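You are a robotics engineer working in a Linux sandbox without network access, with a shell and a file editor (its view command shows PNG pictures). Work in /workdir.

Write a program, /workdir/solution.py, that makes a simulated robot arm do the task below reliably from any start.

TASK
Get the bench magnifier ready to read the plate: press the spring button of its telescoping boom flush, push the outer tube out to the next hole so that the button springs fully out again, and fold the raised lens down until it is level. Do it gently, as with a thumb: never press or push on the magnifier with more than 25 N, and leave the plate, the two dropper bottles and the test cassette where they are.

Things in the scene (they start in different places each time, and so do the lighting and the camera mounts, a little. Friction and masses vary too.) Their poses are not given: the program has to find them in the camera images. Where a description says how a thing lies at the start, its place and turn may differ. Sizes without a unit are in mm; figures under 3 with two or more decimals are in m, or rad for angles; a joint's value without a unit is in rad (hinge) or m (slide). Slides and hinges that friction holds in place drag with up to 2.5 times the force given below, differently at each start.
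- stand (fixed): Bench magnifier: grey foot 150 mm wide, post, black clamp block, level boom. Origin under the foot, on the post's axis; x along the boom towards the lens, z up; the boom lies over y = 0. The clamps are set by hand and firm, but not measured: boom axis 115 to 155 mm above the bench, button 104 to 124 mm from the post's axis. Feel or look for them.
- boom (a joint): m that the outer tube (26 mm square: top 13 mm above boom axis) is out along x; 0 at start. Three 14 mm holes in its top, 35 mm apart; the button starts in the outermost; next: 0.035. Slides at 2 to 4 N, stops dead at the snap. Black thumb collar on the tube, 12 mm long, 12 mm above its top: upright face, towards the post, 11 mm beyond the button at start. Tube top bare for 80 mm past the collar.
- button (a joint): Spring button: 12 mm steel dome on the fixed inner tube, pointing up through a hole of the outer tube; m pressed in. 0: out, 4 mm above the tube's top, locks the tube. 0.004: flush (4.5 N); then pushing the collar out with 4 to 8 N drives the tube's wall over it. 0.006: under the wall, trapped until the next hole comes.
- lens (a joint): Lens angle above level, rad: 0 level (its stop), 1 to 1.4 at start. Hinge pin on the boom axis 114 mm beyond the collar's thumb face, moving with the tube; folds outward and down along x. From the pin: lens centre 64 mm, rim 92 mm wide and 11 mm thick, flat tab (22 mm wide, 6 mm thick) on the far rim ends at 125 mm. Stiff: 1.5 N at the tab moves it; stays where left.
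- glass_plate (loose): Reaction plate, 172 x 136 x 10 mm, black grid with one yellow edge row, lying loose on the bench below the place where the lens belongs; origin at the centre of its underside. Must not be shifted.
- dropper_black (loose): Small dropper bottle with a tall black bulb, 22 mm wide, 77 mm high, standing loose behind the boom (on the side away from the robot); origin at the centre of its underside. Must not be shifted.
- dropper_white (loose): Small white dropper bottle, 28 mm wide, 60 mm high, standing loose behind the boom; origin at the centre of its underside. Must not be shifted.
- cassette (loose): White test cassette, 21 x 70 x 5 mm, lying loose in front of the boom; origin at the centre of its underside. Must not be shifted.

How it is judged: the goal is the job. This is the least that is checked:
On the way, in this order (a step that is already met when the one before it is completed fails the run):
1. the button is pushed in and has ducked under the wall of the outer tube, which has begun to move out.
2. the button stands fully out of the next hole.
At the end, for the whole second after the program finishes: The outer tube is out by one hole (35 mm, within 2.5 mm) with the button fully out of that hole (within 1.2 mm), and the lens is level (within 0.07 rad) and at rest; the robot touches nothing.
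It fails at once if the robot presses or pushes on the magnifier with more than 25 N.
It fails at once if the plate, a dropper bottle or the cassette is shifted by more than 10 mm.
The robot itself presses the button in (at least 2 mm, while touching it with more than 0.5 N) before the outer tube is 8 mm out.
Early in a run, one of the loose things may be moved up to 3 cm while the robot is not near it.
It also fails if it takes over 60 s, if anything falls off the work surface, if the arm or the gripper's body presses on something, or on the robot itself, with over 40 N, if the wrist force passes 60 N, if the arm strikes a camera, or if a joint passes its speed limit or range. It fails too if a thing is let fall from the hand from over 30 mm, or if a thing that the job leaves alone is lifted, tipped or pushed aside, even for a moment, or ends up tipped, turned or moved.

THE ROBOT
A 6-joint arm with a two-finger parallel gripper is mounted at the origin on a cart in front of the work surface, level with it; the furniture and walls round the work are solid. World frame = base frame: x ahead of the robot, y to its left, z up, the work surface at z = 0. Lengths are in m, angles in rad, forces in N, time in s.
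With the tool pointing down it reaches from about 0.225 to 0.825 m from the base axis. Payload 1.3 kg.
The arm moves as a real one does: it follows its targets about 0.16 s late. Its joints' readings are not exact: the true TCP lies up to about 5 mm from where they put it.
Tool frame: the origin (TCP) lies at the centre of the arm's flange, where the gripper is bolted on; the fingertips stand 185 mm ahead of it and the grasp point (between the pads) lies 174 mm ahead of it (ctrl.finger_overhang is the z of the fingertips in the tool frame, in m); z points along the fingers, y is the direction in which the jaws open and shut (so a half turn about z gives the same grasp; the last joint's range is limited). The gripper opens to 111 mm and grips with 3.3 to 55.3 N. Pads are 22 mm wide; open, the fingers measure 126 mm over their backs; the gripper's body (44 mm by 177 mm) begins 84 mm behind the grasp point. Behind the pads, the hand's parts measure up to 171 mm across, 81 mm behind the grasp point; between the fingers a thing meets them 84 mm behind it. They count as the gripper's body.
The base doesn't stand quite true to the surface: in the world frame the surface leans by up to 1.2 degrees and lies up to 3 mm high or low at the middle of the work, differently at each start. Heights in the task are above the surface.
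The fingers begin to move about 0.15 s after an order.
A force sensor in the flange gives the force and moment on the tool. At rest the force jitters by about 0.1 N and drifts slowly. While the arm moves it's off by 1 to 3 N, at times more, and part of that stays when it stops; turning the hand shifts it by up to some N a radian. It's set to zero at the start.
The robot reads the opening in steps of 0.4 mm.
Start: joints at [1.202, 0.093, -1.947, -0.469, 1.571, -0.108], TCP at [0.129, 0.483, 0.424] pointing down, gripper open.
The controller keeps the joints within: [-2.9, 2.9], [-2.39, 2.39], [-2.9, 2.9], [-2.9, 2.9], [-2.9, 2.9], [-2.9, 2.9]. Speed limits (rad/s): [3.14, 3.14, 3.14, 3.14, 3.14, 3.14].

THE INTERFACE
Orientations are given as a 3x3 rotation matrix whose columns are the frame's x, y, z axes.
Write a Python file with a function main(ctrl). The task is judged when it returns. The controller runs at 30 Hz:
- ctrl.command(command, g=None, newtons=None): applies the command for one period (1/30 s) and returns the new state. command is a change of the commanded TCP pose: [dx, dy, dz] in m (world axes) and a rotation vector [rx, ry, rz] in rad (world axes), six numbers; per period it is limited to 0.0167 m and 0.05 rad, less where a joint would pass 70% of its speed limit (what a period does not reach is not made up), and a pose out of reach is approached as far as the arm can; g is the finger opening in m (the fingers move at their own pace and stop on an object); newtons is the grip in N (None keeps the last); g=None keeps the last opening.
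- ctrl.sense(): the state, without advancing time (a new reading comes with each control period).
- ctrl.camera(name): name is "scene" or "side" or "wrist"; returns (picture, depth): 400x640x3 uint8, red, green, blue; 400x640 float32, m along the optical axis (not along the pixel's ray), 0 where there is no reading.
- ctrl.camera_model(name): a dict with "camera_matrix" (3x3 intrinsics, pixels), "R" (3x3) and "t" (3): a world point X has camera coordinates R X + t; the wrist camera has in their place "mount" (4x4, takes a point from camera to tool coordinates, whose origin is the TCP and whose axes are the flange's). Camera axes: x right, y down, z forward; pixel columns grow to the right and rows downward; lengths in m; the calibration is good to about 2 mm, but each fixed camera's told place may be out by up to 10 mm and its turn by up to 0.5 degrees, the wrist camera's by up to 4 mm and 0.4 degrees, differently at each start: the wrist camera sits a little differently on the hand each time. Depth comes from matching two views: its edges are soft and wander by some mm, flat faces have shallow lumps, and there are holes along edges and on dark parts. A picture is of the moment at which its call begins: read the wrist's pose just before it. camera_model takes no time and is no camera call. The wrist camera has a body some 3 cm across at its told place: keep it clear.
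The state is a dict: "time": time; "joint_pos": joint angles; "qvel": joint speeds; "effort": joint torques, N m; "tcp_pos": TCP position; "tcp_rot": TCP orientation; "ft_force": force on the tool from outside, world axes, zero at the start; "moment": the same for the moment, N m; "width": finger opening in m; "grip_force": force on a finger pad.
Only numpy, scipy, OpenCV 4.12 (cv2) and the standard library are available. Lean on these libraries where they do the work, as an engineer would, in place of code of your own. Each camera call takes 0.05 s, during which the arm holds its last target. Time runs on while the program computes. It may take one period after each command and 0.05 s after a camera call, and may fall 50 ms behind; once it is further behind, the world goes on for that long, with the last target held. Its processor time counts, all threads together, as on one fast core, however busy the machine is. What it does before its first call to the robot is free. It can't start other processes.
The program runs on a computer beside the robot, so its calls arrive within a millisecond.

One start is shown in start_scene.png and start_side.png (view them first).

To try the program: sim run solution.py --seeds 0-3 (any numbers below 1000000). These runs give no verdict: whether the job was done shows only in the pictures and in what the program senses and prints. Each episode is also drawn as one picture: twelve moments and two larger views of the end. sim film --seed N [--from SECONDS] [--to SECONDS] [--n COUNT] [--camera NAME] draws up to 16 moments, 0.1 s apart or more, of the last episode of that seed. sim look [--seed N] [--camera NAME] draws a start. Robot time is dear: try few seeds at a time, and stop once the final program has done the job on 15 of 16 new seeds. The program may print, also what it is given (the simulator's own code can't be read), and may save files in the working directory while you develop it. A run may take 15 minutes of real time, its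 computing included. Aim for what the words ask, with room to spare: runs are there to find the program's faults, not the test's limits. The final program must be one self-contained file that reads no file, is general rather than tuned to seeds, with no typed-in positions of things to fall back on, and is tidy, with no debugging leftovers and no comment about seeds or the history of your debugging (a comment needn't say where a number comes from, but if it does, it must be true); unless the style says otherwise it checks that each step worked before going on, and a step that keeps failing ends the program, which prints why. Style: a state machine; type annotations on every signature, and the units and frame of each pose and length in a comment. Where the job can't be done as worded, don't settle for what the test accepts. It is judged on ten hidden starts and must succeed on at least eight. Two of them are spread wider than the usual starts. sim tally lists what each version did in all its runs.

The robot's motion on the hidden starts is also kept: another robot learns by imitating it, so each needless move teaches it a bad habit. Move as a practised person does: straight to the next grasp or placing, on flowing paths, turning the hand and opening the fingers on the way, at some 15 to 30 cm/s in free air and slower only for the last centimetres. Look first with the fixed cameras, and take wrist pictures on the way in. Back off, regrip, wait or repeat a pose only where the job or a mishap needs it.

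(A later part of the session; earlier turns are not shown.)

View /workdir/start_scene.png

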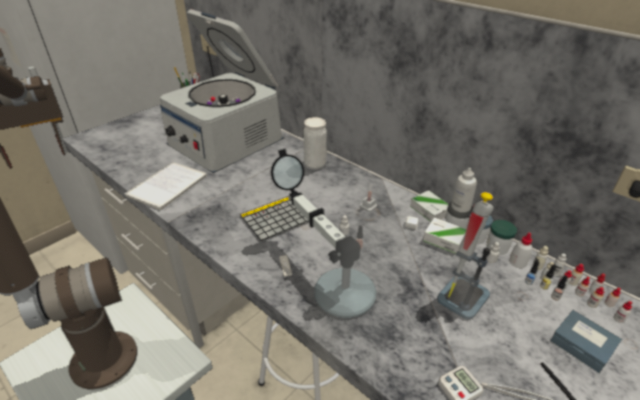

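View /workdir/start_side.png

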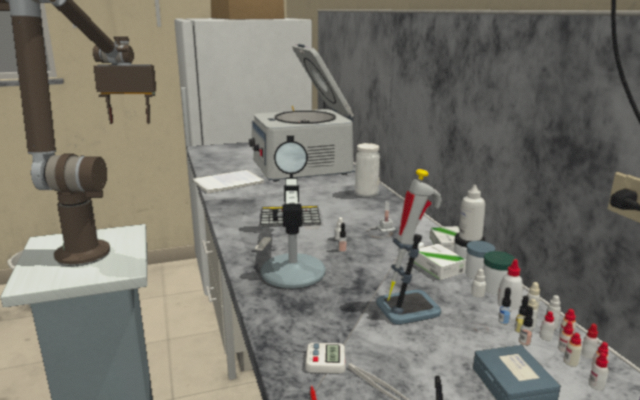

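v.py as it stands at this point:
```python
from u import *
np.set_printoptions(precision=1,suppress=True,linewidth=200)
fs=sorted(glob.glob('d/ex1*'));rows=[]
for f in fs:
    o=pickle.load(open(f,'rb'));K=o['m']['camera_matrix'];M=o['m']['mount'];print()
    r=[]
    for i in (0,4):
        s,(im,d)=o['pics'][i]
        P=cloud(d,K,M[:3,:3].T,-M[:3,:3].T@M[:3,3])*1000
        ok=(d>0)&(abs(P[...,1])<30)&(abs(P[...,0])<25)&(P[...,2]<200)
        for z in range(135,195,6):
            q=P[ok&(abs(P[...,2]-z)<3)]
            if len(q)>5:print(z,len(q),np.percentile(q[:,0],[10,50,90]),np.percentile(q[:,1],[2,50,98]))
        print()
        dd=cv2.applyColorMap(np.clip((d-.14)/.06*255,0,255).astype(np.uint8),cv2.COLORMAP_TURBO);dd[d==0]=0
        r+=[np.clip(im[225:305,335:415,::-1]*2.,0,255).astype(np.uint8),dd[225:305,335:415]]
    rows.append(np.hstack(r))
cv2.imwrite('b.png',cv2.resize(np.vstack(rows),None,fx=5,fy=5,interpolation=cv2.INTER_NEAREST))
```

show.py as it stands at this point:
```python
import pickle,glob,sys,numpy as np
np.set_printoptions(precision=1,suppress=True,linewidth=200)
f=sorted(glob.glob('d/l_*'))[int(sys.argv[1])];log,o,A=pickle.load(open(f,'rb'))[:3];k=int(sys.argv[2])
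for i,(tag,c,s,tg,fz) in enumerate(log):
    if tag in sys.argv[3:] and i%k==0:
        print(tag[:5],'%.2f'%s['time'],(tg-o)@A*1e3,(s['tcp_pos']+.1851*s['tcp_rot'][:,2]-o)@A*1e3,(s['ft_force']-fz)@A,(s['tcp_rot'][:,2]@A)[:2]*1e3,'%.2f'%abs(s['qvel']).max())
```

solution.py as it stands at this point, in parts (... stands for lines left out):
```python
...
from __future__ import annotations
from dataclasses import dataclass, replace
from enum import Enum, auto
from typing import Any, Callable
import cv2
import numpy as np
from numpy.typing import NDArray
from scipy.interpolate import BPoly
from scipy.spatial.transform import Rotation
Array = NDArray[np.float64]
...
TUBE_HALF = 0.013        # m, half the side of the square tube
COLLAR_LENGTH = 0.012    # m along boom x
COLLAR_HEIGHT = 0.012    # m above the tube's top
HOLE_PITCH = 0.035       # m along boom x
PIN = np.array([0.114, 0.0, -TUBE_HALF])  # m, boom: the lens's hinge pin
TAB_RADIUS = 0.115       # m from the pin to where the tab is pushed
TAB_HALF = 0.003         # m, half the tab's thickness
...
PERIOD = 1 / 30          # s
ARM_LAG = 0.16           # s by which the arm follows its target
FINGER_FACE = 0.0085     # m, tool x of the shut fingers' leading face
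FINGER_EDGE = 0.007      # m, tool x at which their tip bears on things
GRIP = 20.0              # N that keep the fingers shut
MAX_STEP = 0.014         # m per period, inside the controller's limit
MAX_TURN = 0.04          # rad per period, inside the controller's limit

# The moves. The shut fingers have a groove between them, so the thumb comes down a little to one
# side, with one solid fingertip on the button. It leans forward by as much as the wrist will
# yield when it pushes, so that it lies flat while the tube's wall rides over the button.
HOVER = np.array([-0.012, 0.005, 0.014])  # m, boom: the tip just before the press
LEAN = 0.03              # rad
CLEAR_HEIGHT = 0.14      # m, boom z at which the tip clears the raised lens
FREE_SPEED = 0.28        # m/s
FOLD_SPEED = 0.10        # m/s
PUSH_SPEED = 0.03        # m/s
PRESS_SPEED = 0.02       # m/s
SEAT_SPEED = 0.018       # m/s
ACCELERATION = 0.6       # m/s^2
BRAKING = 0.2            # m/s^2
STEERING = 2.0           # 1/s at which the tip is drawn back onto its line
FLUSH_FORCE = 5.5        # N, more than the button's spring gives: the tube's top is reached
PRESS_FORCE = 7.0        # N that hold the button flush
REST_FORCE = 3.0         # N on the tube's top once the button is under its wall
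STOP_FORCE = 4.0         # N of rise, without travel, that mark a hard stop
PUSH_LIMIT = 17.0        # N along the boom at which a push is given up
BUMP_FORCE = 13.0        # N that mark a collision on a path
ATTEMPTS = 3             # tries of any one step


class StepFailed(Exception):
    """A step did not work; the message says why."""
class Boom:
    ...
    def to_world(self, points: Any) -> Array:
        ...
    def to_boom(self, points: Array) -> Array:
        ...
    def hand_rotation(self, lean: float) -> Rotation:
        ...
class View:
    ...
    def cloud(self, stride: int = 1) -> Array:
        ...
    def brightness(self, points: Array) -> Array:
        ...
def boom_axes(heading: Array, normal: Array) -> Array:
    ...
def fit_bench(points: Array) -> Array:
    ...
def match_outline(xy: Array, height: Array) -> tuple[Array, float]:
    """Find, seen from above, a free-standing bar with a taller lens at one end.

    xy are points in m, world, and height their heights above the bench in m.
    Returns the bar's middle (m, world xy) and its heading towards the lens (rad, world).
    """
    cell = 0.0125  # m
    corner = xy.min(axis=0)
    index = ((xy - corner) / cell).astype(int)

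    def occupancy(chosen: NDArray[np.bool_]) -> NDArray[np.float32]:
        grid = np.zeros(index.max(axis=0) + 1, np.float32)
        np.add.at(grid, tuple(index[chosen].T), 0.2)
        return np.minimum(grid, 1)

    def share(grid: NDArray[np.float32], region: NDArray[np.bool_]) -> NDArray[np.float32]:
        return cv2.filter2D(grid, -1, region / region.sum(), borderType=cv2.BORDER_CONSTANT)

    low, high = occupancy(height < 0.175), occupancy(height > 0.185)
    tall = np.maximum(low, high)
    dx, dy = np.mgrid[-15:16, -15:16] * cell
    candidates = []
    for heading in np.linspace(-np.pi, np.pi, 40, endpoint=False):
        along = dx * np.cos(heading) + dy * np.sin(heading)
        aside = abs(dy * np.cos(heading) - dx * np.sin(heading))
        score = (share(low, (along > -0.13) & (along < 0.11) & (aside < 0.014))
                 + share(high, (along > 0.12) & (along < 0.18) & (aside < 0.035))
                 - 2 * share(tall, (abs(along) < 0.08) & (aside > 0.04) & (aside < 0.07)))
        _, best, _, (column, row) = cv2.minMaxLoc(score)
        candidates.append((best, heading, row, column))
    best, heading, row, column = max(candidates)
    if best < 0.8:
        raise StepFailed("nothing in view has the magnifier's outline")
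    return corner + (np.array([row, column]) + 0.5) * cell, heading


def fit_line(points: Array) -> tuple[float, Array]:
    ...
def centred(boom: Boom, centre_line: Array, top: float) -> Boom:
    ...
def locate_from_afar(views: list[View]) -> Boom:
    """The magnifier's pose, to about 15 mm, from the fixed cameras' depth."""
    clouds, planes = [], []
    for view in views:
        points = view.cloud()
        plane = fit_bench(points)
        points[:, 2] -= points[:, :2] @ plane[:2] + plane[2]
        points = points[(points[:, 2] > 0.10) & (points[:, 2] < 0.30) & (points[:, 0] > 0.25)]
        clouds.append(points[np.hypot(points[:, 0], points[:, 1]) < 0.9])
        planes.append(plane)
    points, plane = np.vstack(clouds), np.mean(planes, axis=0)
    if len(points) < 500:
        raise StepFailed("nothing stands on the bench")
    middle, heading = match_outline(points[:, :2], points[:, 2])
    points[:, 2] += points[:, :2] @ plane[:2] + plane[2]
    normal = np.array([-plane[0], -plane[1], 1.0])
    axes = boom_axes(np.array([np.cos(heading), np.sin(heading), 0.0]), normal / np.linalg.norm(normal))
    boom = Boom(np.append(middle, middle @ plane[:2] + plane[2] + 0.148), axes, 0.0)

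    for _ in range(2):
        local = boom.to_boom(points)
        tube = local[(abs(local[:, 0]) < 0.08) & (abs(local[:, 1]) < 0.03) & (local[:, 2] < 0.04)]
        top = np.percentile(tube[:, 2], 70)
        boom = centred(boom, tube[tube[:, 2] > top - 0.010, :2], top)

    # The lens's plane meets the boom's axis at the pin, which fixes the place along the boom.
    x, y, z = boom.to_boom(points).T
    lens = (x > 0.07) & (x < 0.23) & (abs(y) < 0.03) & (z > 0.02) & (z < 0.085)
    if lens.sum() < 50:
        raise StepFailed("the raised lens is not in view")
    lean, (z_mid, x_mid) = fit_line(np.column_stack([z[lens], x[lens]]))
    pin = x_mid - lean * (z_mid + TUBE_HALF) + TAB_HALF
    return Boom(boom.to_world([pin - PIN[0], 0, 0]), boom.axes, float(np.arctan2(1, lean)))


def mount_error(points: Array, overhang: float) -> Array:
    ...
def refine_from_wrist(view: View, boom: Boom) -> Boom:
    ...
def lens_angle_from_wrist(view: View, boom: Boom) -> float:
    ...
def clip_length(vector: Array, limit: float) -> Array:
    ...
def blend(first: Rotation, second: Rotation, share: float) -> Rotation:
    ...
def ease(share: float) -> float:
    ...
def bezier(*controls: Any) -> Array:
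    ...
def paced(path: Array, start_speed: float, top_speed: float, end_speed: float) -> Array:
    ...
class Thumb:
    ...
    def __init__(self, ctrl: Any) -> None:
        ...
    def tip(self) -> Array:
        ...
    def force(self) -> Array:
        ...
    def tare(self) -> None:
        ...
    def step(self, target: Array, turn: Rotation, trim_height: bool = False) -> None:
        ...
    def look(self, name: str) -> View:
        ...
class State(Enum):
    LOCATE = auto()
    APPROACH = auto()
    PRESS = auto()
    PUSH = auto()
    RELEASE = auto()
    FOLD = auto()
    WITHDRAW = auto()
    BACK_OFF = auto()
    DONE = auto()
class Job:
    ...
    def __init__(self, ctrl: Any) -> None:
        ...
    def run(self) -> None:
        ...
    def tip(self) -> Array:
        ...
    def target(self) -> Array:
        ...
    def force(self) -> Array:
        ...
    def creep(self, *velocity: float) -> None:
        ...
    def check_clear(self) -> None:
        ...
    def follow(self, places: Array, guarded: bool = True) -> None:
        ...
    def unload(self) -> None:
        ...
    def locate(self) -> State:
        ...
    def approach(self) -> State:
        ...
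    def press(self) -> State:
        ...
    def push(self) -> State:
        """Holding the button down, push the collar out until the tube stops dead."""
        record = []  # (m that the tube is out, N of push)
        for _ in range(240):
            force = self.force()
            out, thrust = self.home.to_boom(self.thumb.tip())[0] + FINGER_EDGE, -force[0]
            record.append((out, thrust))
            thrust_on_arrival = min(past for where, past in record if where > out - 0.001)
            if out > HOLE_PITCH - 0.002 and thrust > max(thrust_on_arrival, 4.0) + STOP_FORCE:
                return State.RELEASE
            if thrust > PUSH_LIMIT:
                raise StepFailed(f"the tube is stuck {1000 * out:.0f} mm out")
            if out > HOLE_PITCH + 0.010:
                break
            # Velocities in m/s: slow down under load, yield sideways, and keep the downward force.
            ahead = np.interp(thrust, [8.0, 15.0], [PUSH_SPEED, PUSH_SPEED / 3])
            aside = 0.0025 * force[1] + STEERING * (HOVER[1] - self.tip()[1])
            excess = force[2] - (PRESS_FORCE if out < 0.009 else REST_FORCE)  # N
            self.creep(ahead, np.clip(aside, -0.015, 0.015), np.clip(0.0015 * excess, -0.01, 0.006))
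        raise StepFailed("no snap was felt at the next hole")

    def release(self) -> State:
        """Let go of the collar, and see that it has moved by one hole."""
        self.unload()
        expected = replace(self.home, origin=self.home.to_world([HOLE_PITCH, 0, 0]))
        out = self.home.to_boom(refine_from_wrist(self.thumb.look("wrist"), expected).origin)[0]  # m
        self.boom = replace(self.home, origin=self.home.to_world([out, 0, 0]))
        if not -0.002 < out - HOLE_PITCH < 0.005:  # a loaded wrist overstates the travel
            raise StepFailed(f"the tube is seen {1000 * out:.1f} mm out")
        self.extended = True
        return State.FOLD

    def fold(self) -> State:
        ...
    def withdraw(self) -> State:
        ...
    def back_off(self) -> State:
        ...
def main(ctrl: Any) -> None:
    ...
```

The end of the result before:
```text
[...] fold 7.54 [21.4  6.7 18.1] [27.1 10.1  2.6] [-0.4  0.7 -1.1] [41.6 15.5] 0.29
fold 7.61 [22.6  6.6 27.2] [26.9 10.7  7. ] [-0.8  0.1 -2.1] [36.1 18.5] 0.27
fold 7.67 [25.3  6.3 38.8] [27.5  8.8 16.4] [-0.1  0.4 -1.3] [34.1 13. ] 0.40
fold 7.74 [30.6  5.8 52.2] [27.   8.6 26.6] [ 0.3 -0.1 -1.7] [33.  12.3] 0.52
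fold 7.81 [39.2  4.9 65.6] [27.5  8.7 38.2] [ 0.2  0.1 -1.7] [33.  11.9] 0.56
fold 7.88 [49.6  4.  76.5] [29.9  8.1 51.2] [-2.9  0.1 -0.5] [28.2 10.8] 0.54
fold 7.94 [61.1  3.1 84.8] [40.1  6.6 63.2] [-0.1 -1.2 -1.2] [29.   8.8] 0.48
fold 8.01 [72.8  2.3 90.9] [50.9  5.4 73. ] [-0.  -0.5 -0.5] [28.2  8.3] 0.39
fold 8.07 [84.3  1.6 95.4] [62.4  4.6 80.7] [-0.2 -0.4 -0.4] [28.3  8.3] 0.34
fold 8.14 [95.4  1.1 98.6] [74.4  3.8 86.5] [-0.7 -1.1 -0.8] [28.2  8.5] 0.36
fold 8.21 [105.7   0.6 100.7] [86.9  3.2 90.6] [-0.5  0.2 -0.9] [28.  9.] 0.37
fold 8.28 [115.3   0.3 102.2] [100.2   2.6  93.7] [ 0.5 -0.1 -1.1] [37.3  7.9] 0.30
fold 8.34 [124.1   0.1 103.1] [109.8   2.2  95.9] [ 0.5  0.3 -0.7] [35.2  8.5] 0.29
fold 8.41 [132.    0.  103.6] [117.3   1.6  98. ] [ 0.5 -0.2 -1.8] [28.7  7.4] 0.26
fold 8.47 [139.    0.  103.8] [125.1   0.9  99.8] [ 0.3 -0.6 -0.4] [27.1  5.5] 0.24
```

```bash
cd /workdir; cat > v.py <<'E'
from solution import *
import pickle,glob,sys
n=int(sys.argv[1]);rows=[]
for i in range(-n,0):
    log,o,A,pics=pickle.load(open(sorted(glob.glob('d/l_*'))[i],'rb'));print(i,o.round(3))
    v,b=View(**pics[-1][0]),Boom(**pics[-1][1])
    im=v.picture[60:260,280:440,::-1];d=v.depth[60:260,280:440];m=np.median(d[40:120,70:85])
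    dd=cv2.applyColorMap(np.clip((d-m+.015)/.03*255,0,255).astype(np.uint8),cv2.COLORMAP_TURBO)
    rows.append(np.vstack([im,dd]))
    b=refine_from_wrist(v,b) if 0 else b
    x,y,z=b.to_boom(v.cloud()).T
    top=np.median(z[(abs(y)<.008)&(abs(x+.028)<.006)])
    for x0 in(-.011,-.046):
        k=(abs(y)<.008)&(abs(x-x0)<.009)&(z<.01);j=np.argsort(z[k])[-15:]
        print('  hole',x0,'peak %.1f mm at x %.1f'%((z[k][j].mean()-top)*1e3,x[k][j].mean()*1e3))
    v,b=View(**pics[-2][0]),Boom(**pics[-2][1]);P=b.to_boom(v.cloud())-PIN
    r=np.hypot(P[:,0]-.064,P[:,1]);k=(r<.034)&(abs(P[:,2])<.012)
    x,y,z=P[k].T;print('  lens plane',np.linalg.lstsq(np.c_[x-.064,y,x*0+1,(x-.064)**2+y**2],z,rcond=None)[0].round(4))
cv2.imwrite('a.png',cv2.resize(np.hstack(rows),None,fx=2.5,fy=2.5,interpolation=cv2.INTER_CUBIC))
E
python3 v.py 4; for i in -3 -2 -1; do python3 show.py $i 2 push |head -26; echo; done
```

View /workdir/a.png

```text
-4 [ 0.499 -0.163  0.148]
  hole -0.011 peak 1.6 mm at x -11.2
  hole -0.046 peak 4.8 mm at x -46.7
  lens plane [-1.3000e-03 -2.8200e-02  4.9000e-03 -1.6071e+00]
-3 [ 0.512 -0.19   0.126]
  hole -0.011 peak 1.2 mm at x -11.7
  hole -0.046 peak 4.5 mm at x -46.9
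  lens plane [ 5.0000e-04 -1.7100e-02  6.1000e-03 -1.9265e+00]
-2 [ 0.606 -0.154  0.157]
  hole -0.011 peak 1.2 mm at x -12.4
  hole -0.046 peak 4.5 mm at x -47.1
  lens plane [-0.0115 -0.0237  0.0048 -1.944 ]
-1 [ 0.509 -0.205  0.159]
  hole -0.011 peak 1.3 mm at x -12.9
  hole -0.046 peak 4.6 mm at x -46.3
  lens plane [-0.0045 -0.0176  0.0052 -1.7041]
push 5.36 [-12.3   3.5  -3.7] [-12.    4.3  -1.5] [3.3 3.9 8.4] [32.9 -6.7] 0.10
push 5.42 [-10.3   4.2  -3.6] [-12.    4.3  -1.6] [2.8 3.6 8.8] [32.  -7.8] 0.05
push 5.49 [-8.3  4.9 -3.5] [-12.    4.4  -1.7] [1.9 2.3 9.3] [30.8 -9.5] 0.06
push 5.56 [-6.3  5.5 -3.2] [-11.9   4.5  -1.8] [ 1.2  1.1 10.2] [ 29.4 -11.2] 0.06
push 5.62 [-4.3  5.8 -3. ] [-12.    4.7  -1.8] [-0.5 -1.2  9.3] [ 25.2 -11. ] 0.07
push 5.69 [-2.3  5.9 -2.7] [-11.9   5.   -1.5] [-2.4 -3.9  6.8] [ 20.4 -10.2] 0.07
push 5.76 [-0.3  5.5 -2.6] [-11.4   5.7  -1.5] [-2.7 -4.6  6.5] [18.9 -9.7] 0.05
push 5.83 [ 1.7  4.7 -2.6] [-11.    6.3  -1.5] [-2.6 -4.7  6. ] [ 20.4 -10.5] 0.05
push 5.89 [ 3.7  3.8 -2.7] [-10.8   6.7  -1.5] [-2.8 -3.8  5.8] [ 21.7 -11.5] 0.07
push 5.96 [ 5.7  2.9 -2.8] [-10.2   7.1  -1.7] [-4.  -3.3  6.1] [14.6 -5.9] 0.06
push 6.03 [ 7.7  2.1 -2.9] [-9.9  7.2 -1.7] [-4.6 -2.   6.3] [11.3 -4. ] 0.08
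push 6.09 [ 9.7  1.3 -3. ] [-9.2  7.3 -1.8] [-5.3 -1.3  6.9] [ 7.8 -1.3] 0.22
push 6.16 [11.7  0.8 -3. ] [-8.5  7.3 -1.8] [-6.5 -0.5  7.4] [5.  0.6] 0.07
push 6.22 [13.7  0.3 -3. ] [-7.7  7.4 -1.8] [-6.9  0.4  7.2] [2.5 2.3] 0.06
push 6.29 [15.7 -0.  -3. ] [-6.4  7.3 -1.9] [-6.9  0.4  7.7] [1.4 3.2] 0.06
push 6.36 [17.7 -0.3 -2.9] [-5.1  7.3 -1.9] [-7.2  0.5  6.7] [-0.5  4.5] 0.05
push 6.42 [19.7 -0.5 -2.9] [-4.4  7.4 -1.8] [-9.7 -0.4  5.8] [-3.2  5.5] 0.14
push 6.49 [21.6 -0.8 -2.9] [-4.   7.2 -1.7] [-10.8  -0.6   4.7] [-7.1  5.5] 0.21
push 6.56 [23.2 -1.2 -3.1] [-3.9  7.2 -1.6] [-11.9  -0.5   4. ] [-11.6   5.7] 0.06
push 6.62 [24.5 -1.6 -3.4] [-3.8  7.2 -1.5] [-12.4  -0.5   3.8] [-15.8   5.8] 0.05
push 6.69 [25.7 -2.  -3.7] [-3.8  7.1 -1.5] [-13.2   0.2   3.7] [-19.3   6. ] 0.04
push 6.76 [26.8 -2.3 -4. ] [-3.8  7.1 -1.4] [-14.1   0.1   3.7] [-22.4   6.4] 0.04
push 6.83 [27.7 -2.6 -4.4] [-2.   6.9 -1.8] [-12.5   2.2   5.6] [-18.1   5.7] 0.19
push 6.89 [28.6 -2.7 -4.6] [ 5.1  6.4 -2.8] [-3.1  6.2 12.7] [-4.6  7.9] 0.34
push 6.96 [30.5 -2.3 -4.4] [ 7.2  6.4 -2.9] [-3.1  7.4 14. ] [-3.9  8.4] 0.03
push 7.03 [32.5 -1.3 -4. ] [ 8.1  6.6 -2.6] [-6.7  5.7 11.4] [-7.5  9.4] 0.04

push 5.30 [-10.7   6.5   0.4] [-11.9   3.5   3.6] [0.9 2.8 7.5] [28.5 -4.6] 0.02
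push 5.37 [-8.7  7.1  0.4] [-11.9   3.5   3.6] [1.1 3.3 8. ] [28.  -5.4] 0.03
push 5.43 [-6.7  7.8  0.4] [-11.9   3.5   3.4] [0.8 3.3 9. ] [26.  -6.1] 0.05
push 5.50 [-4.7  8.5  0.6] [-11.9   3.5   3.3] [-0.9  2.4 10.3] [23.2 -7. ] 0.05
push 5.57 [-2.7  9.2  0.9] [-11.8   3.5   3.2] [-1.6  1.9 11.3] [19.6 -7.7] 0.05
push 5.63 [-0.7  9.8  1.2] [-11.8   3.7   3.2] [-3.2  0.1 10.4] [16.  -8.4] 0.05
push 5.70 [ 1.3 10.1  1.6] [-11.7   3.9   3.3] [-5.  -1.7  8.9] [12.7 -9.5] 0.08
push 5.77 [ 3.3 10.1  1.9] [-11.2   4.1   3.3] [-5.6 -1.6  7.9] [ 10.6 -10.4] 0.04
push 5.83 [5.3 9.9 2. ] [-9.6  4.6  3.3] [-6.  -1.4  8.2] [10.3 -9.7] 0.04
push 5.90 [7.3 9.8 2.1] [-8.   4.8  3.3] [-6.  -0.8  8.3] [ 9.9 -8.6] 0.05
push 5.97 [9.3 9.6 2.2] [-6.3  5.1  3.2] [-6.4 -1.2  7.7] [ 9.7 -7.4] 0.05
push 6.03 [11.3  9.4  2.3] [-4.7  5.2  3.2] [-6.3 -1.5  7.4] [ 8.5 -6.1] 0.05
push 6.10 [13.3  9.2  2.4] [-4.   5.3  3.2] [-7.5 -1.8  6.9] [ 5.2 -5.3] 0.06
push 6.17 [15.3  8.9  2.4] [-3.9  5.3  3.2] [-9.  -1.9  6.2] [ 1.8 -5.1] 0.05
push 6.23 [17.2  8.5  2.4] [-3.7  5.3  3.2] [-10.1  -1.9   6.7] [-1.4 -4.8] 0.04
push 6.30 [19.   8.1  2.3] [-3.3  5.3  3.2] [-11.1  -1.3   7. ] [-4.3 -4.3] 0.05
push 6.37 [20.5  7.8  2.3] [-1.   5.2  3. ] [-9.   0.   8.4] [ 0.1 -3.6] 0.10
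push 6.43 [22.   7.7  2.3] [4.5 5.  2.8] [-5.3  2.4  8.6] [ 6.1 -1.9] 0.22
push 6.50 [24.   7.8  2.6] [7.8 4.9 2.7] [-4.1  2.9 10.1] [ 8.3 -1.4] 0.06
push 6.57 [26.   8.2  3. ] [9.9 5.  2.7] [-4.3  2.3 10. ] [ 7.7 -0.9] 0.05
push 6.63 [28.   8.6  3.4] [12.1  5.1  2.8] [-5.7  1.4  8.7] [ 8.2 -0.7] 0.05
push 6.70 [30.   8.9  3.8] [14.5  5.3  2.8] [-5.7 -0.1  7.3] [ 9.2 -0.7] 0.05
push 6.77 [32.   9.   4.2] [17.   5.4  2.9] [-5.1 -0.8  6.5] [10.3 -0.6] 0.05
push 6.83 [34.   8.9  4.6] [20.   5.4  2.8] [-3.8 -1.2  6.2] [13.6 -0.8] 0.06
push 6.90 [36.   8.7  5. ] [23.   5.4  2.8] [-3.4 -0.8  6.5] [15.1 -0.3] 0.06
push 6.97 [38.   8.6  5.3] [25.4  5.4  2.9] [-4.1 -0.4  5.8] [15.1  0.1] 0.05

push 5.37 [-12.3   7.3  -2.2] [-10.3   2.8  -1.6] [2.  3.6 8. ] [28.7 -4.1] 0.05
push 5.43 [-10.3   8.1  -2.2] [-10.3   2.7  -1.6] [2.1 3.4 8.5] [26.9 -4.5] 0.04
push 5.50 [-8.3  9.1 -2.1] [-10.3   2.8  -1.7] [ 1.5  2.9 10.1] [25.6 -5.8] 0.06
push 5.57 [-6.3  9.9 -1.9] [-10.3   2.8  -1.8] [ 0.4  2.2 11.4] [24.5 -7.4] 0.06
push 5.63 [-4.3 10.6 -1.5] [-10.3   3.1  -1.8] [-0.3 -0.9 10.5] [23.6 -9.5] 0.05
push 5.70 [-2.3 11.  -1.1] [-10.1   3.4  -1.6] [-2.4 -3.4  7.4] [ 21.8 -11.1] 0.07
push 5.77 [-0.3 10.9 -0.9] [-9.5  4.  -1.6] [-3.2 -2.3  7.2] [ 19.7 -11. ] 0.05
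push 5.83 [ 1.7 10.5 -0.9] [-8.4  4.7 -1.6] [-4.3 -2.2  6.6] [18.  -9.1] 0.05
push 5.90 [ 3.7 10.2 -0.9] [-7.8  5.1 -1.5] [-5.3 -3.3  5.3] [14.4 -7.8] 0.08
push 5.97 [ 5.7  9.7 -1. ] [-7.6  5.1 -1.5] [-6.3 -3.1  4.6] [10.6 -8.1] 0.15
push 6.03 [ 7.7  9.2 -1.2] [-6.4  5.3 -1.6] [-6.  -2.3  5.4] [ 9.4 -7.1] 0.15
push 6.10 [ 9.7  8.7 -1.4] [-5.1  5.2 -1.6] [-7.1 -1.4  6.4] [ 7.6 -5.9] 0.05
push 6.17 [11.7  8.4 -1.5] [-4.5  5.1 -1.7] [-8.5 -2.1  5.4] [ 4.5 -5.2] 0.29
push 6.23 [13.7  8.  -1.6] [-4.2  5.  -1.5] [-9.1 -1.6  5.1] [-0.3 -5. ] 0.19
push 6.30 [15.6  7.8 -1.8] [-4.1  5.  -1.4] [-10.7  -1.9   4.3] [-4.9 -4.5] 0.06
push 6.37 [17.2  7.5 -2. ] [-4.1  5.1 -1.4] [-12.5  -2.5   3.5] [-8.8 -3.8] 0.06
push 6.43 [18.6  7.1 -2.3] [-4.   5.2 -1.3] [-13.9  -2.5   3.2] [-12.2  -3.1] 0.05
push 6.50 [19.6  6.7 -2.7] [-3.9  5.1 -1.3] [-15.1  -2.2   3.2] [-15.1  -2.5] 0.04
push 6.57 [20.3  6.2 -3.1] [ 0.1  4.7 -2. ] [-9.3  1.2  8.3] [-6.3 -2.9] 0.17
push 6.63 [21.5  6.3 -3.2] [ 5.8  4.5 -2.5] [-4.   4.4 11.8] [ 4.2 -0.5] 0.21
push 6.70 [23.5  6.7 -2.8] [ 7.5  4.6 -2.6] [-4.6  3.7 11.6] [3.1 0.6] 0.03
push 6.77 [25.5  7.5 -2.4] [ 8.8  4.7 -2.5] [-5.6  2.1  9.6] [2.  0.6] 0.04
push 6.83 [27.5  8.  -2. ] [11.   4.8 -2.4] [-5.7  0.9  9.2] [ 3.1 -0.1] 0.05
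push 6.90 [29.5  8.3 -1.6] [13.5  4.9 -2.3] [-6.4  0.5  8.6] [ 4.5 -0.6] 0.05
push 6.97 [31.5  8.4 -1.2] [16.   5.  -2.3] [-5.7 -0.6  7.9] [ 6.1 -0.8] 0.05
push 7.03 [33.5  8.4 -0.8] [18.8  5.1 -2.3] [-4.9  0.2  6.1] [ 8.7 -1.2] 0.12
```

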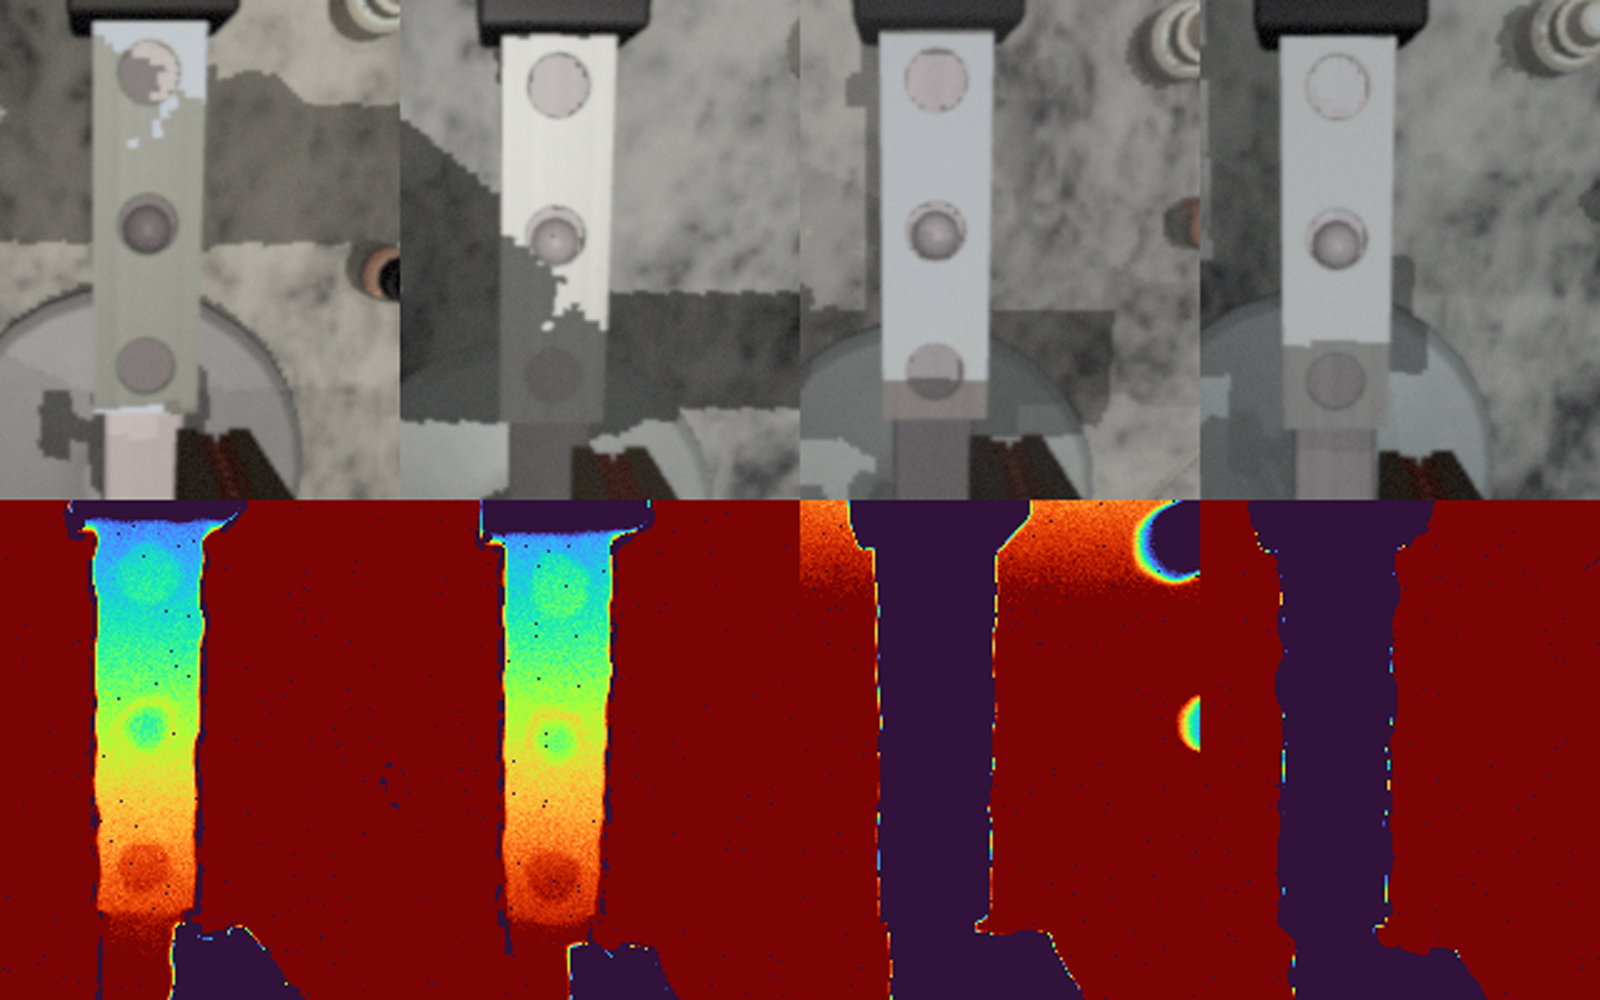

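```bash
cd /workdir; python3 - <<'E'
s=open('solution.py').read()
def rep(a,b):
    global s
    assert s.count(a)==1,a
    s=s.replace(a,b)
rep('LEAN = 0.03 ','LEAN = 0.06 ')
rep('''It leans forward by as much as the wrist will
# yield when it pushes, so that it lies flat while the tube's wall rides over the button.''','''Its tip leads a little, by more than the wrist
# yields when it pushes, so that its heel stays down while the tube's wall rides over the button.''')
open('solution.py','w').write(s)
E
(cat solution.py spy.py; echo INSPECT=0) > x.py; sim run x.py --seeds 3,6 | grep -v pic; for i in -2 -1; do python3 show.py $i 2 push |head -26; echo; done
```

```text
seed 3: ran (13.86 s, 0.07 s of it while the program computed)
  peaks (forces smoothed over 0.04 s; joint_speed as a share of its limit): {'wrist_N': 16.05, 'joint_speed': 0.38}
  printed:
    approach t=4.3 tip [-10.3   7.2  21.6] F [ 0.4  0.3 -1. ] max 3.4 maxx 2.0
    press t=5.3 tip [-12.2   4.6  -1.2] F [2.6 3.2 6.6] max 8.3 maxx 0.9
    push t=7.6 tip [29.1  7.7 -1.4] F [-9.2 -1.8  2.4] max 16.3 maxx 14.7
    release t=8.0 tip [-7.6  7.8 -1. ] F [-4.8 -1.9  0.7] max 12.1 maxx 11.7
    fold t=11.6 tip [223.7   1.2 -14.9] F [0.2 1.7 6.1] max 6.6 maxx 5.1
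       lens 0.019 from 1.11 at [ 0.507 -0.153  0.126] yaw 1.70
    withdraw t=12.5 tip [222.7   4.5  53.4] F [-0.1  0.2 -0.8] max 7.8 maxx 1.0
    Done: the boom is out by one hole and the lens is level.
seed 6: ran (13.53 s, 0.08 s of it while the program computed)
  peaks (forces smoothed over 0.04 s; joint_speed as a share of its limit): {'wrist_N': 15.06, 'joint_speed': 0.36}
  printed:
    approach t=4.3 tip [-15.4   4.8  20.5] F [1.1 2.1 1.3] max 3.9 maxx 1.0
    press t=5.3 tip [-10.4   2.9  -1.1] F [1.4 2.7 6. ] max 7.3 maxx 0.5
    push t=7.4 tip [28.9  5.5 -1.6] F [-8.6 -3.5  2.6] max 15.5 maxx 14.9
    release t=7.7 tip [-7.4  5.8 -1. ] F [-4.7 -5.5 -0. ] max 11.8 maxx 11.0
    fold t=11.2 tip [223.6  -4.  -15.9] F [0.1 1.5 6.3] max 6.7 maxx 4.8
       lens 0.012 from 1.07 at [ 0.507 -0.169  0.159] yaw 1.62
    withdraw t=12.2 tip [223.7  -1.8  52.9] F [ 0.4 -0.1 -0. ] max 7.9 maxx 0.6
    Done: the boom is out by one hole and the lens is level.
2 run
push 5.37 [-11.4   7.8  -2.1] [-10.4   2.8  -1.2] [2.1 3.6 8. ] [58.6 -4.7] 0.13
push 5.43 [-9.4  8.7 -2. ] [-10.4   2.7  -1.3] [2.2 3.  8.8] [56.9 -5.6] 0.05
push 5.50 [-7.4  9.5 -1.9] [-10.3   2.8  -1.4] [ 1.5  2.4 10.7] [55.5 -7.1] 0.06
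push 5.57 [-5.4 10.3 -1.6] [-10.3   2.9  -1.6] [ 0.1  1.3 11.7] [54.3 -8.8] 0.08
push 5.63 [-3.4 10.9 -1.2] [-10.3   3.2  -1.3] [-1.1 -2.4  9.1] [ 53.2 -11. ] 0.05
push 5.70 [-1.4 11.1 -0.9] [-10.1   3.4  -1.1] [-3.  -3.5  6.5] [ 49.3 -12.4] 0.06
push 5.77 [ 0.6 10.8 -0.8] [-9.2  4.2 -1.2] [-3.5 -2.2  7. ] [ 48.2 -11.2] 0.04
push 5.83 [ 2.6 10.4 -0.8] [-8.1  4.8 -1.3] [-4.6 -2.1  6.4] [46.3 -9.5] 0.05
push 5.90 [ 4.6 10.1 -0.9] [-7.7  5.  -1.2] [-5.7 -3.3  4.7] [42.4 -8.8] 0.08
push 5.97 [ 6.6  9.6 -1. ] [-7.4  5.  -1.2] [-6.3 -2.7  4.7] [38.9 -8.9] 0.20
push 6.03 [ 8.6  9.1 -1.3] [-6.   5.1 -1.3] [-5.9 -1.8  5.7] [38.2 -8. ] 0.10
push 6.10 [10.6  8.8 -1.5] [-4.9  5.1 -1.3] [-7.4 -1.5  6.1] [35.7 -6.8] 0.04
push 6.17 [12.6  8.5 -1.6] [-4.4  4.9 -1.3] [-8.7 -1.8  5.1] [32.1 -6.9] 0.08
push 6.23 [14.6  8.2 -1.7] [-4.1  4.9 -1.2] [-9.4 -1.7  5.1] [27.7 -6.5] 0.08
push 6.30 [16.4  8.  -1.9] [-4.   5.  -1.1] [-11.2  -2.3   4.2] [23.3 -5.7] 0.06
push 6.37 [18.   7.6 -2.1] [-3.9  5.1 -1. ] [-12.9  -2.8   3.4] [19.5 -5. ] 0.05
push 6.43 [19.2  7.2 -2.4] [-3.8  5.1 -1. ] [-14.1  -2.6   3.4] [16.2 -4.4] 0.04
push 6.50 [20.2  6.7 -2.8] [-3.2  5.  -1. ] [-13.8  -1.1   4.5] [15.6 -4.4] 0.15
push 6.57 [20.9  6.4 -3.1] [ 2.1  4.6 -2.1] [-7.2  2.3 11.2] [26.9 -3.3] 0.24
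push 6.63 [22.5  6.6 -3. ] [ 7.2  4.4 -2.2] [-3.9  4.8 12.4] [34.9 -1.4] 0.09
push 6.70 [24.5  7.2 -2.6] [ 8.9  4.5 -2.2] [-4.4  3.3 11.4] [34.2 -0.8] 0.04
push 6.77 [26.5  8.  -2.2] [ 9.9  4.7 -2.1] [-5.9  1.3  9. ] [32.6 -1. ] 0.05
push 6.83 [28.5  8.4 -1.8] [12.1  4.8 -2. ] [-6.   0.2  8.9] [33.6 -1.7] 0.05
push 6.90 [30.5  8.5 -1.4] [14.5  4.9 -1.9] [-6.9 -0.5  7.6] [34.9 -2.1] 0.05
push 6.97 [32.5  8.5 -1. ] [16.9  5.  -1.9] [-6.3 -1.4  7.1] [35.9 -2. ] 0.05
push 7.03 [34.5  8.3 -0.6] [20.6  4.9 -2. ] [-3.4  1.2  8.1] [40.9 -2.6] 0.11

push 5.36 [-12.    3.4  -3.7] [-12.2   4.4  -1.2] [3.3 4.2 8.8] [58.2 -4. ] 0.16
push 5.42 [-10.    4.1  -3.6] [-12.2   4.5  -1.3] [2.8 4.  9.2] [57.5 -5.3] 0.05
push 5.49 [-8.   4.8 -3.4] [-12.2   4.5  -1.4] [1.8 2.7 9.9] [56.2 -6.9] 0.06
push 5.56 [-6.   5.5 -3.1] [-12.1   4.6  -1.5] [ 1.2  1.5 11. ] [54.9 -8.6] 0.06
push 5.62 [-4.   5.9 -2.8] [-12.2   4.9  -1.4] [-1.3 -0.8  9.1] [51.6 -9.4] 0.06
push 5.69 [-2.   6.  -2.5] [-12.1   5.2  -1.2] [-2.5 -3.6  7. ] [ 52.2 -12.3] 0.07
push 5.76 [ 0.   5.6 -2.4] [-11.9   5.6  -1. ] [-2.9 -4.6  6.2] [ 57.4 -17.1] 0.13
push 5.83 [ 2.   4.8 -2.4] [-11.3   6.4  -1.1] [-2.9 -4.6  5.7] [ 53.2 -13.9] 0.21
push 5.89 [ 4.   3.9 -2.5] [-10.6   6.9  -1.2] [-3.6 -2.8  5.6] [ 48.5 -10.1] 0.06
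push 5.96 [ 6.   3.1 -2.7] [-10.1   7.1  -1.3] [-5.1 -2.5  6. ] [44.9 -7.5] 0.10
push 6.03 [ 8.   2.4 -2.8] [-9.6  7.3 -1.3] [-5.4 -1.1  6.4] [41.6 -5.5] 0.07
push 6.09 [10.   1.9 -2.9] [-8.8  7.3 -1.4] [-6.1 -0.5  7. ] [38.7 -3.5] 0.35
push 6.16 [12.   1.5 -2.9] [-7.9  7.4 -1.4] [-6.9  0.   7.5] [36.6 -2. ] 0.06
push 6.22 [14.   1.1 -2.9] [-6.7  7.3 -1.5] [-7.1  1.   7.4] [35.3 -0.9] 0.06
push 6.29 [16.   0.8 -2.8] [-5.2  7.3 -1.5] [-7.6  0.4  7.6] [33.6  0.3] 0.07
push 6.36 [18.   0.6 -2.8] [-4.6  7.3 -1.4] [-8.8 -0.3  5.7] [30.6  1.1] 0.08
push 6.42 [20.   0.3 -2.8] [-4.2  7.2 -1.3] [-10.8  -0.6   4.6] [26.8  0.9] 0.07
push 6.49 [21.7 -0.  -3. ] [-3.9  7.2 -1.2] [-11.7  -0.2   4.1] [22.3  1. ] 0.09
push 6.56 [23.1 -0.4 -3.2] [-3.7  7.2 -1.2] [-12.3   0.2   4. ] [18.3  1.2] 0.06
push 6.62 [24.3 -0.7 -3.5] [-3.6  7.1 -1.1] [-12.9   0.1   4.1] [14.7  1.5] 0.04
push 6.69 [25.4 -0.9 -3.8] [-3.6  7.2 -1.1] [-13.9   0.3   4. ] [11.8  1.9] 0.04
push 6.76 [26.4 -1.2 -4.1] [-3.5  7.1 -1.1] [-14.7  -0.    4.1] [9.2 2.4] 0.03
push 6.83 [27.2 -1.5 -4.4] [ 0.1  6.8 -1.9] [-10.3   3.    7.9] [18.8  1.9] 0.25
push 6.89 [28.3 -1.4 -4.5] [ 6.7  6.3 -2.5] [-2.5  6.9 13.1] [30.4  3.6] 0.22
push 6.96 [30.3 -0.8 -4.1] [ 8.5  6.4 -2.5] [-3.4  6.9 13.7] [30.6  4.1] 0.04
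push 7.03 [32.3  0.2 -3.7] [ 9.4  6.7 -2.2] [-7.2  4.9 11. ] [27.3  4.7] 0.04
```

```bash
cd /workdir; python3 - <<'E'
s=open('solution.py').read()
def rep(a,b):
    global s
    assert s.count(a)==1,a
    s=s.replace(a,b)
rep('LEAN = 0.06 ','LEAN = 0.045')
rep('LEAN = 0.045             # rad','LEAN = 0.045             # rad') if 0 else None
rep('Its tip leads a little, by more than the wrist\n# yields','Its tip leads by about as much as the wrist\n# yields')
rep('PUSH_LIMIT = 17.0','PUSH_LIMIT = 19.0')
a=s.index('        """Let go of the collar, and see');b=s.index('        self.extended = True')
s=s[:a]+'''        """Let go of the collar, which now stands one hole further out."""
        self.unload()
        self.boom = replace(self.home, origin=self.home.to_world([HOLE_PITCH, 0, 0]))
'''+s[b:]
rep('''            if out > HOLE_PITCH - 0.002 and thrust''','''            if out > HOLE_PITCH + 0.007:
                break
            if out > HOLE_PITCH - 0.002 and thrust''')
rep('''            if out > HOLE_PITCH + 0.010:
                break
''','')
rep(' + TUBE_HALF) + TAB_HALF\n',' + TUBE_HALF)  # m, boom x\n')
rep('occupancy(height < 0.175), occupancy(height > 0.185)','occupancy(height < 0.18), occupancy(height > 0.18)')
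open('solution.py','w').write(s)
E
cat > inj.py <<'E'
INSPECT=0
_p=Job.press;_f=Job.fold;_n=[0,0]
def press(self):
    _n[0]+=1
    if _n[0]>1: return _p(self)
    self.touched=True
    while self.tip()[2]>.0075:self.creep(0,0,-.01)
    self.thumb.tare()
    c=self.creep;self.creep=lambda x,y,z:c(x,y,0.)
    try: self.push()
    finally: self.creep=c
def fold(self):
    _n[1]+=1
    if _n[1]>1: return _f(self)
    f=self.follow;k=[0]
    def g(p,guarded=True):
        k[0]+=1;f(p if k[0]==1 else p[:int(len(p)*.5)],guarded)
        if k[0]==2: raise KeyError
    self.follow=g
    try:_f(self)
    except KeyError: return State.WITHDRAW
    finally:self.follow=f
Job.press=press;Job.fold=fold
E
cat solution.py spy.py inj.py > x.py; sim run x.py --seeds 7
cat > t.py <<'E'
import glob,pickle,solution
from solution import *
src=open('solution.py').read().replace("    if best < 0.8:","    print('score %.2f rival %.2f'%(best,max(c[0] for c in candidates if np.cos(c[1]-heading)<.7)),end=' ')\n    if best < 0.8:")
exec(src)
for f in sorted(glob.glob('d/cap*')):
    o=pickle.load(open(f,'rb'))
    V=[View(*o[n][0],o[n][1]['camera_matrix'],o[n][1]['R'].T,-o[n][1]['R'].T@o[n][1]['t']) for n in ('scene','side')]
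    b=locate_from_afar(V);print()
    for H,dy,rot in((.118,0,0),(.178,0,0),(.14,-.05,.3),(.14,.08,-.3)):
        class W:
            def __init__(s,v):s.v=v
            def cloud(s):
                P=s.v.cloud();c=fit_bench(P);L=b.to_boom(P);m=(abs(L[:,1])<.06)&(L[:,0]>-.17)&(L[:,0]<.21)&(L[:,2]>-.05)
                L=L[m]+[0,0,H-(b.origin[2]-b.origin[:2]@c[:2]-c[2])];L=Rotation.from_rotvec([0,0,rot]).apply(L)+[dy,0,0];P[m]=b.to_world(L);return P
        x=locate_from_afar([W(v) for v in V]);print('   ',H,dy,rot,((b.to_boom(x.origin)-[dy,0,0])*1e3).round(0)[:2],round((b.axes.T@x.axes)[1,0]-np.sin(rot),3),round(x.lens_angle-b.lens_angle,2))
E
python3 t.py
```

```text
seed 7: ran (23.32 s, 0.08 s of it while the program computed)
  peaks (forces smoothed over 0.04 s; joint_speed as a share of its limit): {'wrist_N': 19.09, 'joint_speed': 0.34}
  printed:
       pic [ -3.7 -13.9   1.4] -0.028
       pic [ 0.5 -0.1 -0.4] 0.001
       pic [ 0.5 -0.6 -0.1] -0.002
    approach t=4.1 tip [-10.1   7.   20.6] F [-0.1  1.3  0.2] max 2.8 maxx 1.3
    push t=6.5 tip [-5.   7.4  4.9] F [-19.1   0.6   1.2] max 19.2 maxx 19.2
    press t=6.5 tip [-5.   7.4  4.9] F [-19.1   0.6   1.2] max 19.2 maxx 19.2
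    PRESS failed: the tube is stuck 2 mm out
    back_off t=8.5 tip [ -8.6   3.9 142.5] F [0.1 0.1 0.1] max 19.6 maxx 19.6
       pic [ 1.   0.4 -0.3] -0.003
       pic [-0.  -0.2  0.1] 0.003
       pic [1.  0.2 0.1] -0.001
    approach t=9.8 tip [-11.4   6.8  18.6] F [-0.1  0.1 -0.5] max 1.8 maxx 1.0
    press t=10.7 tip [-10.9   4.4   0.5] F [1.1 2.7 5.8] max 7.2 maxx 0.3
    push t=12.7 tip [27.5  6.7  0.1] F [-8.1 -2.7  1.7] max 13.8 maxx 12.2
    release t=13.1 tip [-5.5  7.3  0.2] F [-4.2 -3.5  1.8] max 11.2 maxx 10.6
    fold t=15.1 tip [187.1   0.7  69.5] F [-0.8 -1.2  3.2] max 4.4 maxx 2.9
    withdraw t=16.0 tip [201.4   2.7 131.9] F [-0.   1.2  0.2] max 2.8 maxx 1.8
    WITHDRAW failed: the lens is not where a level lens would be
    back_off t=17.7 tip [ -5.6   8.2 134.8] F [-0.2 -0.3  0.4] max 2.3 maxx 1.0
    fold t=21.0 tip [223.9   0.4 -14. ] F [-0.4  1.   6. ] max 6.2 maxx 2.1
       lens 0.001 from 1.17 at [ 0.567 -0.083  0.14 ] yaw 1.61
    withdraw t=22.0 tip [226.5   3.2  55.1] F [0.3 0.2 0.1] max 8.0 maxx 1.5
    Done: the boom is out by one hole and the lens is level.
seed 7 drawn, picture: /workdir/pics/film_20_7.png
1 run
score 1.81 rival 1.30 
score 1.73 rival 1.30     0.118 0 0 [-0. -0.] 0.0 -0.01
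score 1.88 rival 1.63     0.178 0 0 [-0.  0.] 0.006 -0.01
score 1.75 rival 1.30     0.14 -0.05 0.3 [-0. -0.] 0.004 -0.01
score 1.83 rival 1.30     0.14 0.08 -0.3 [-0.  0.] 0.008 -0.01
score 1.79 rival 1.31 
score 1.58 rival 1.31     0.118 0 0 [-0. -0.] 0.001 -0.0
score 1.73 rival 1.36     0.178 0 0 [-0. -0.] 0.006 -0.0
score 1.70 rival 1.31     0.14 -0.05 0.3 [-0.  0.] 0.002 -0.0
score 1.72 rival 1.31     0.14 0.08 -0.3 [-0.  0.] 0.0 -0.0
score 1.67 rival 1.42 
score 1.69 rival 1.42     0.118 0 0 [-2. -1.] -0.009 -0.05
score 1.71 rival 1.62     0.178 0 0 [-2. -0.] -0.008 -0.04
score 1.80 rival 1.42     0.14 -0.05 0.3 [-2. -1.] -0.005 -0.05
score 1.79 rival 1.42     0.14 0.08 -0.3 [-2.  0.] -0.001 -0.04
score 1.87 rival 1.23 
score 1.72 rival 1.23     0.118 0 0 [0. 0.] 0.006 0.01
score 1.83 rival 1.61     0.178 0 0 [ 1. -0.] -0.001 0.01
score 1.78 rival 1.55     0.14 -0.05 0.3 [1. 0.] -0.003 0.01
score 1.81 rival 1.23     0.14 0.08 -0.3 [ 1. -0.] -0.001 0.02
score 1.88 rival 1.35 
score 1.70 rival 1.35     0.118 0 0 [ 0. -0.] -0.005 0.0
score 1.84 rival 1.55     0.178 0 0 [ 0. -0.] 0.001 0.01
score 1.82 rival 1.35     0.14 -0.05 0.3 [ 0. -0.] 0.006 0.01
score 1.76 rival 1.35     0.14 0.08 -0.3 [ 0. -0.] 0.006 0.01
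score 1.87 rival 1.31 
score 1.70 rival 1.31     0.118 0 0 [ 0. -0.] 0.001 0.0
score 1.81 rival 1.48     0.178 0 0 [ 0. -0.] -0.002 0.0
score 1.78 rival 1.53     0.14 -0.05 0.3 [ 0. -0.] 0.0 0.0
score 1.79 rival 1.31     0.14 0.08 -0.3 [ 0. -0.] 0.001 -0.0
```

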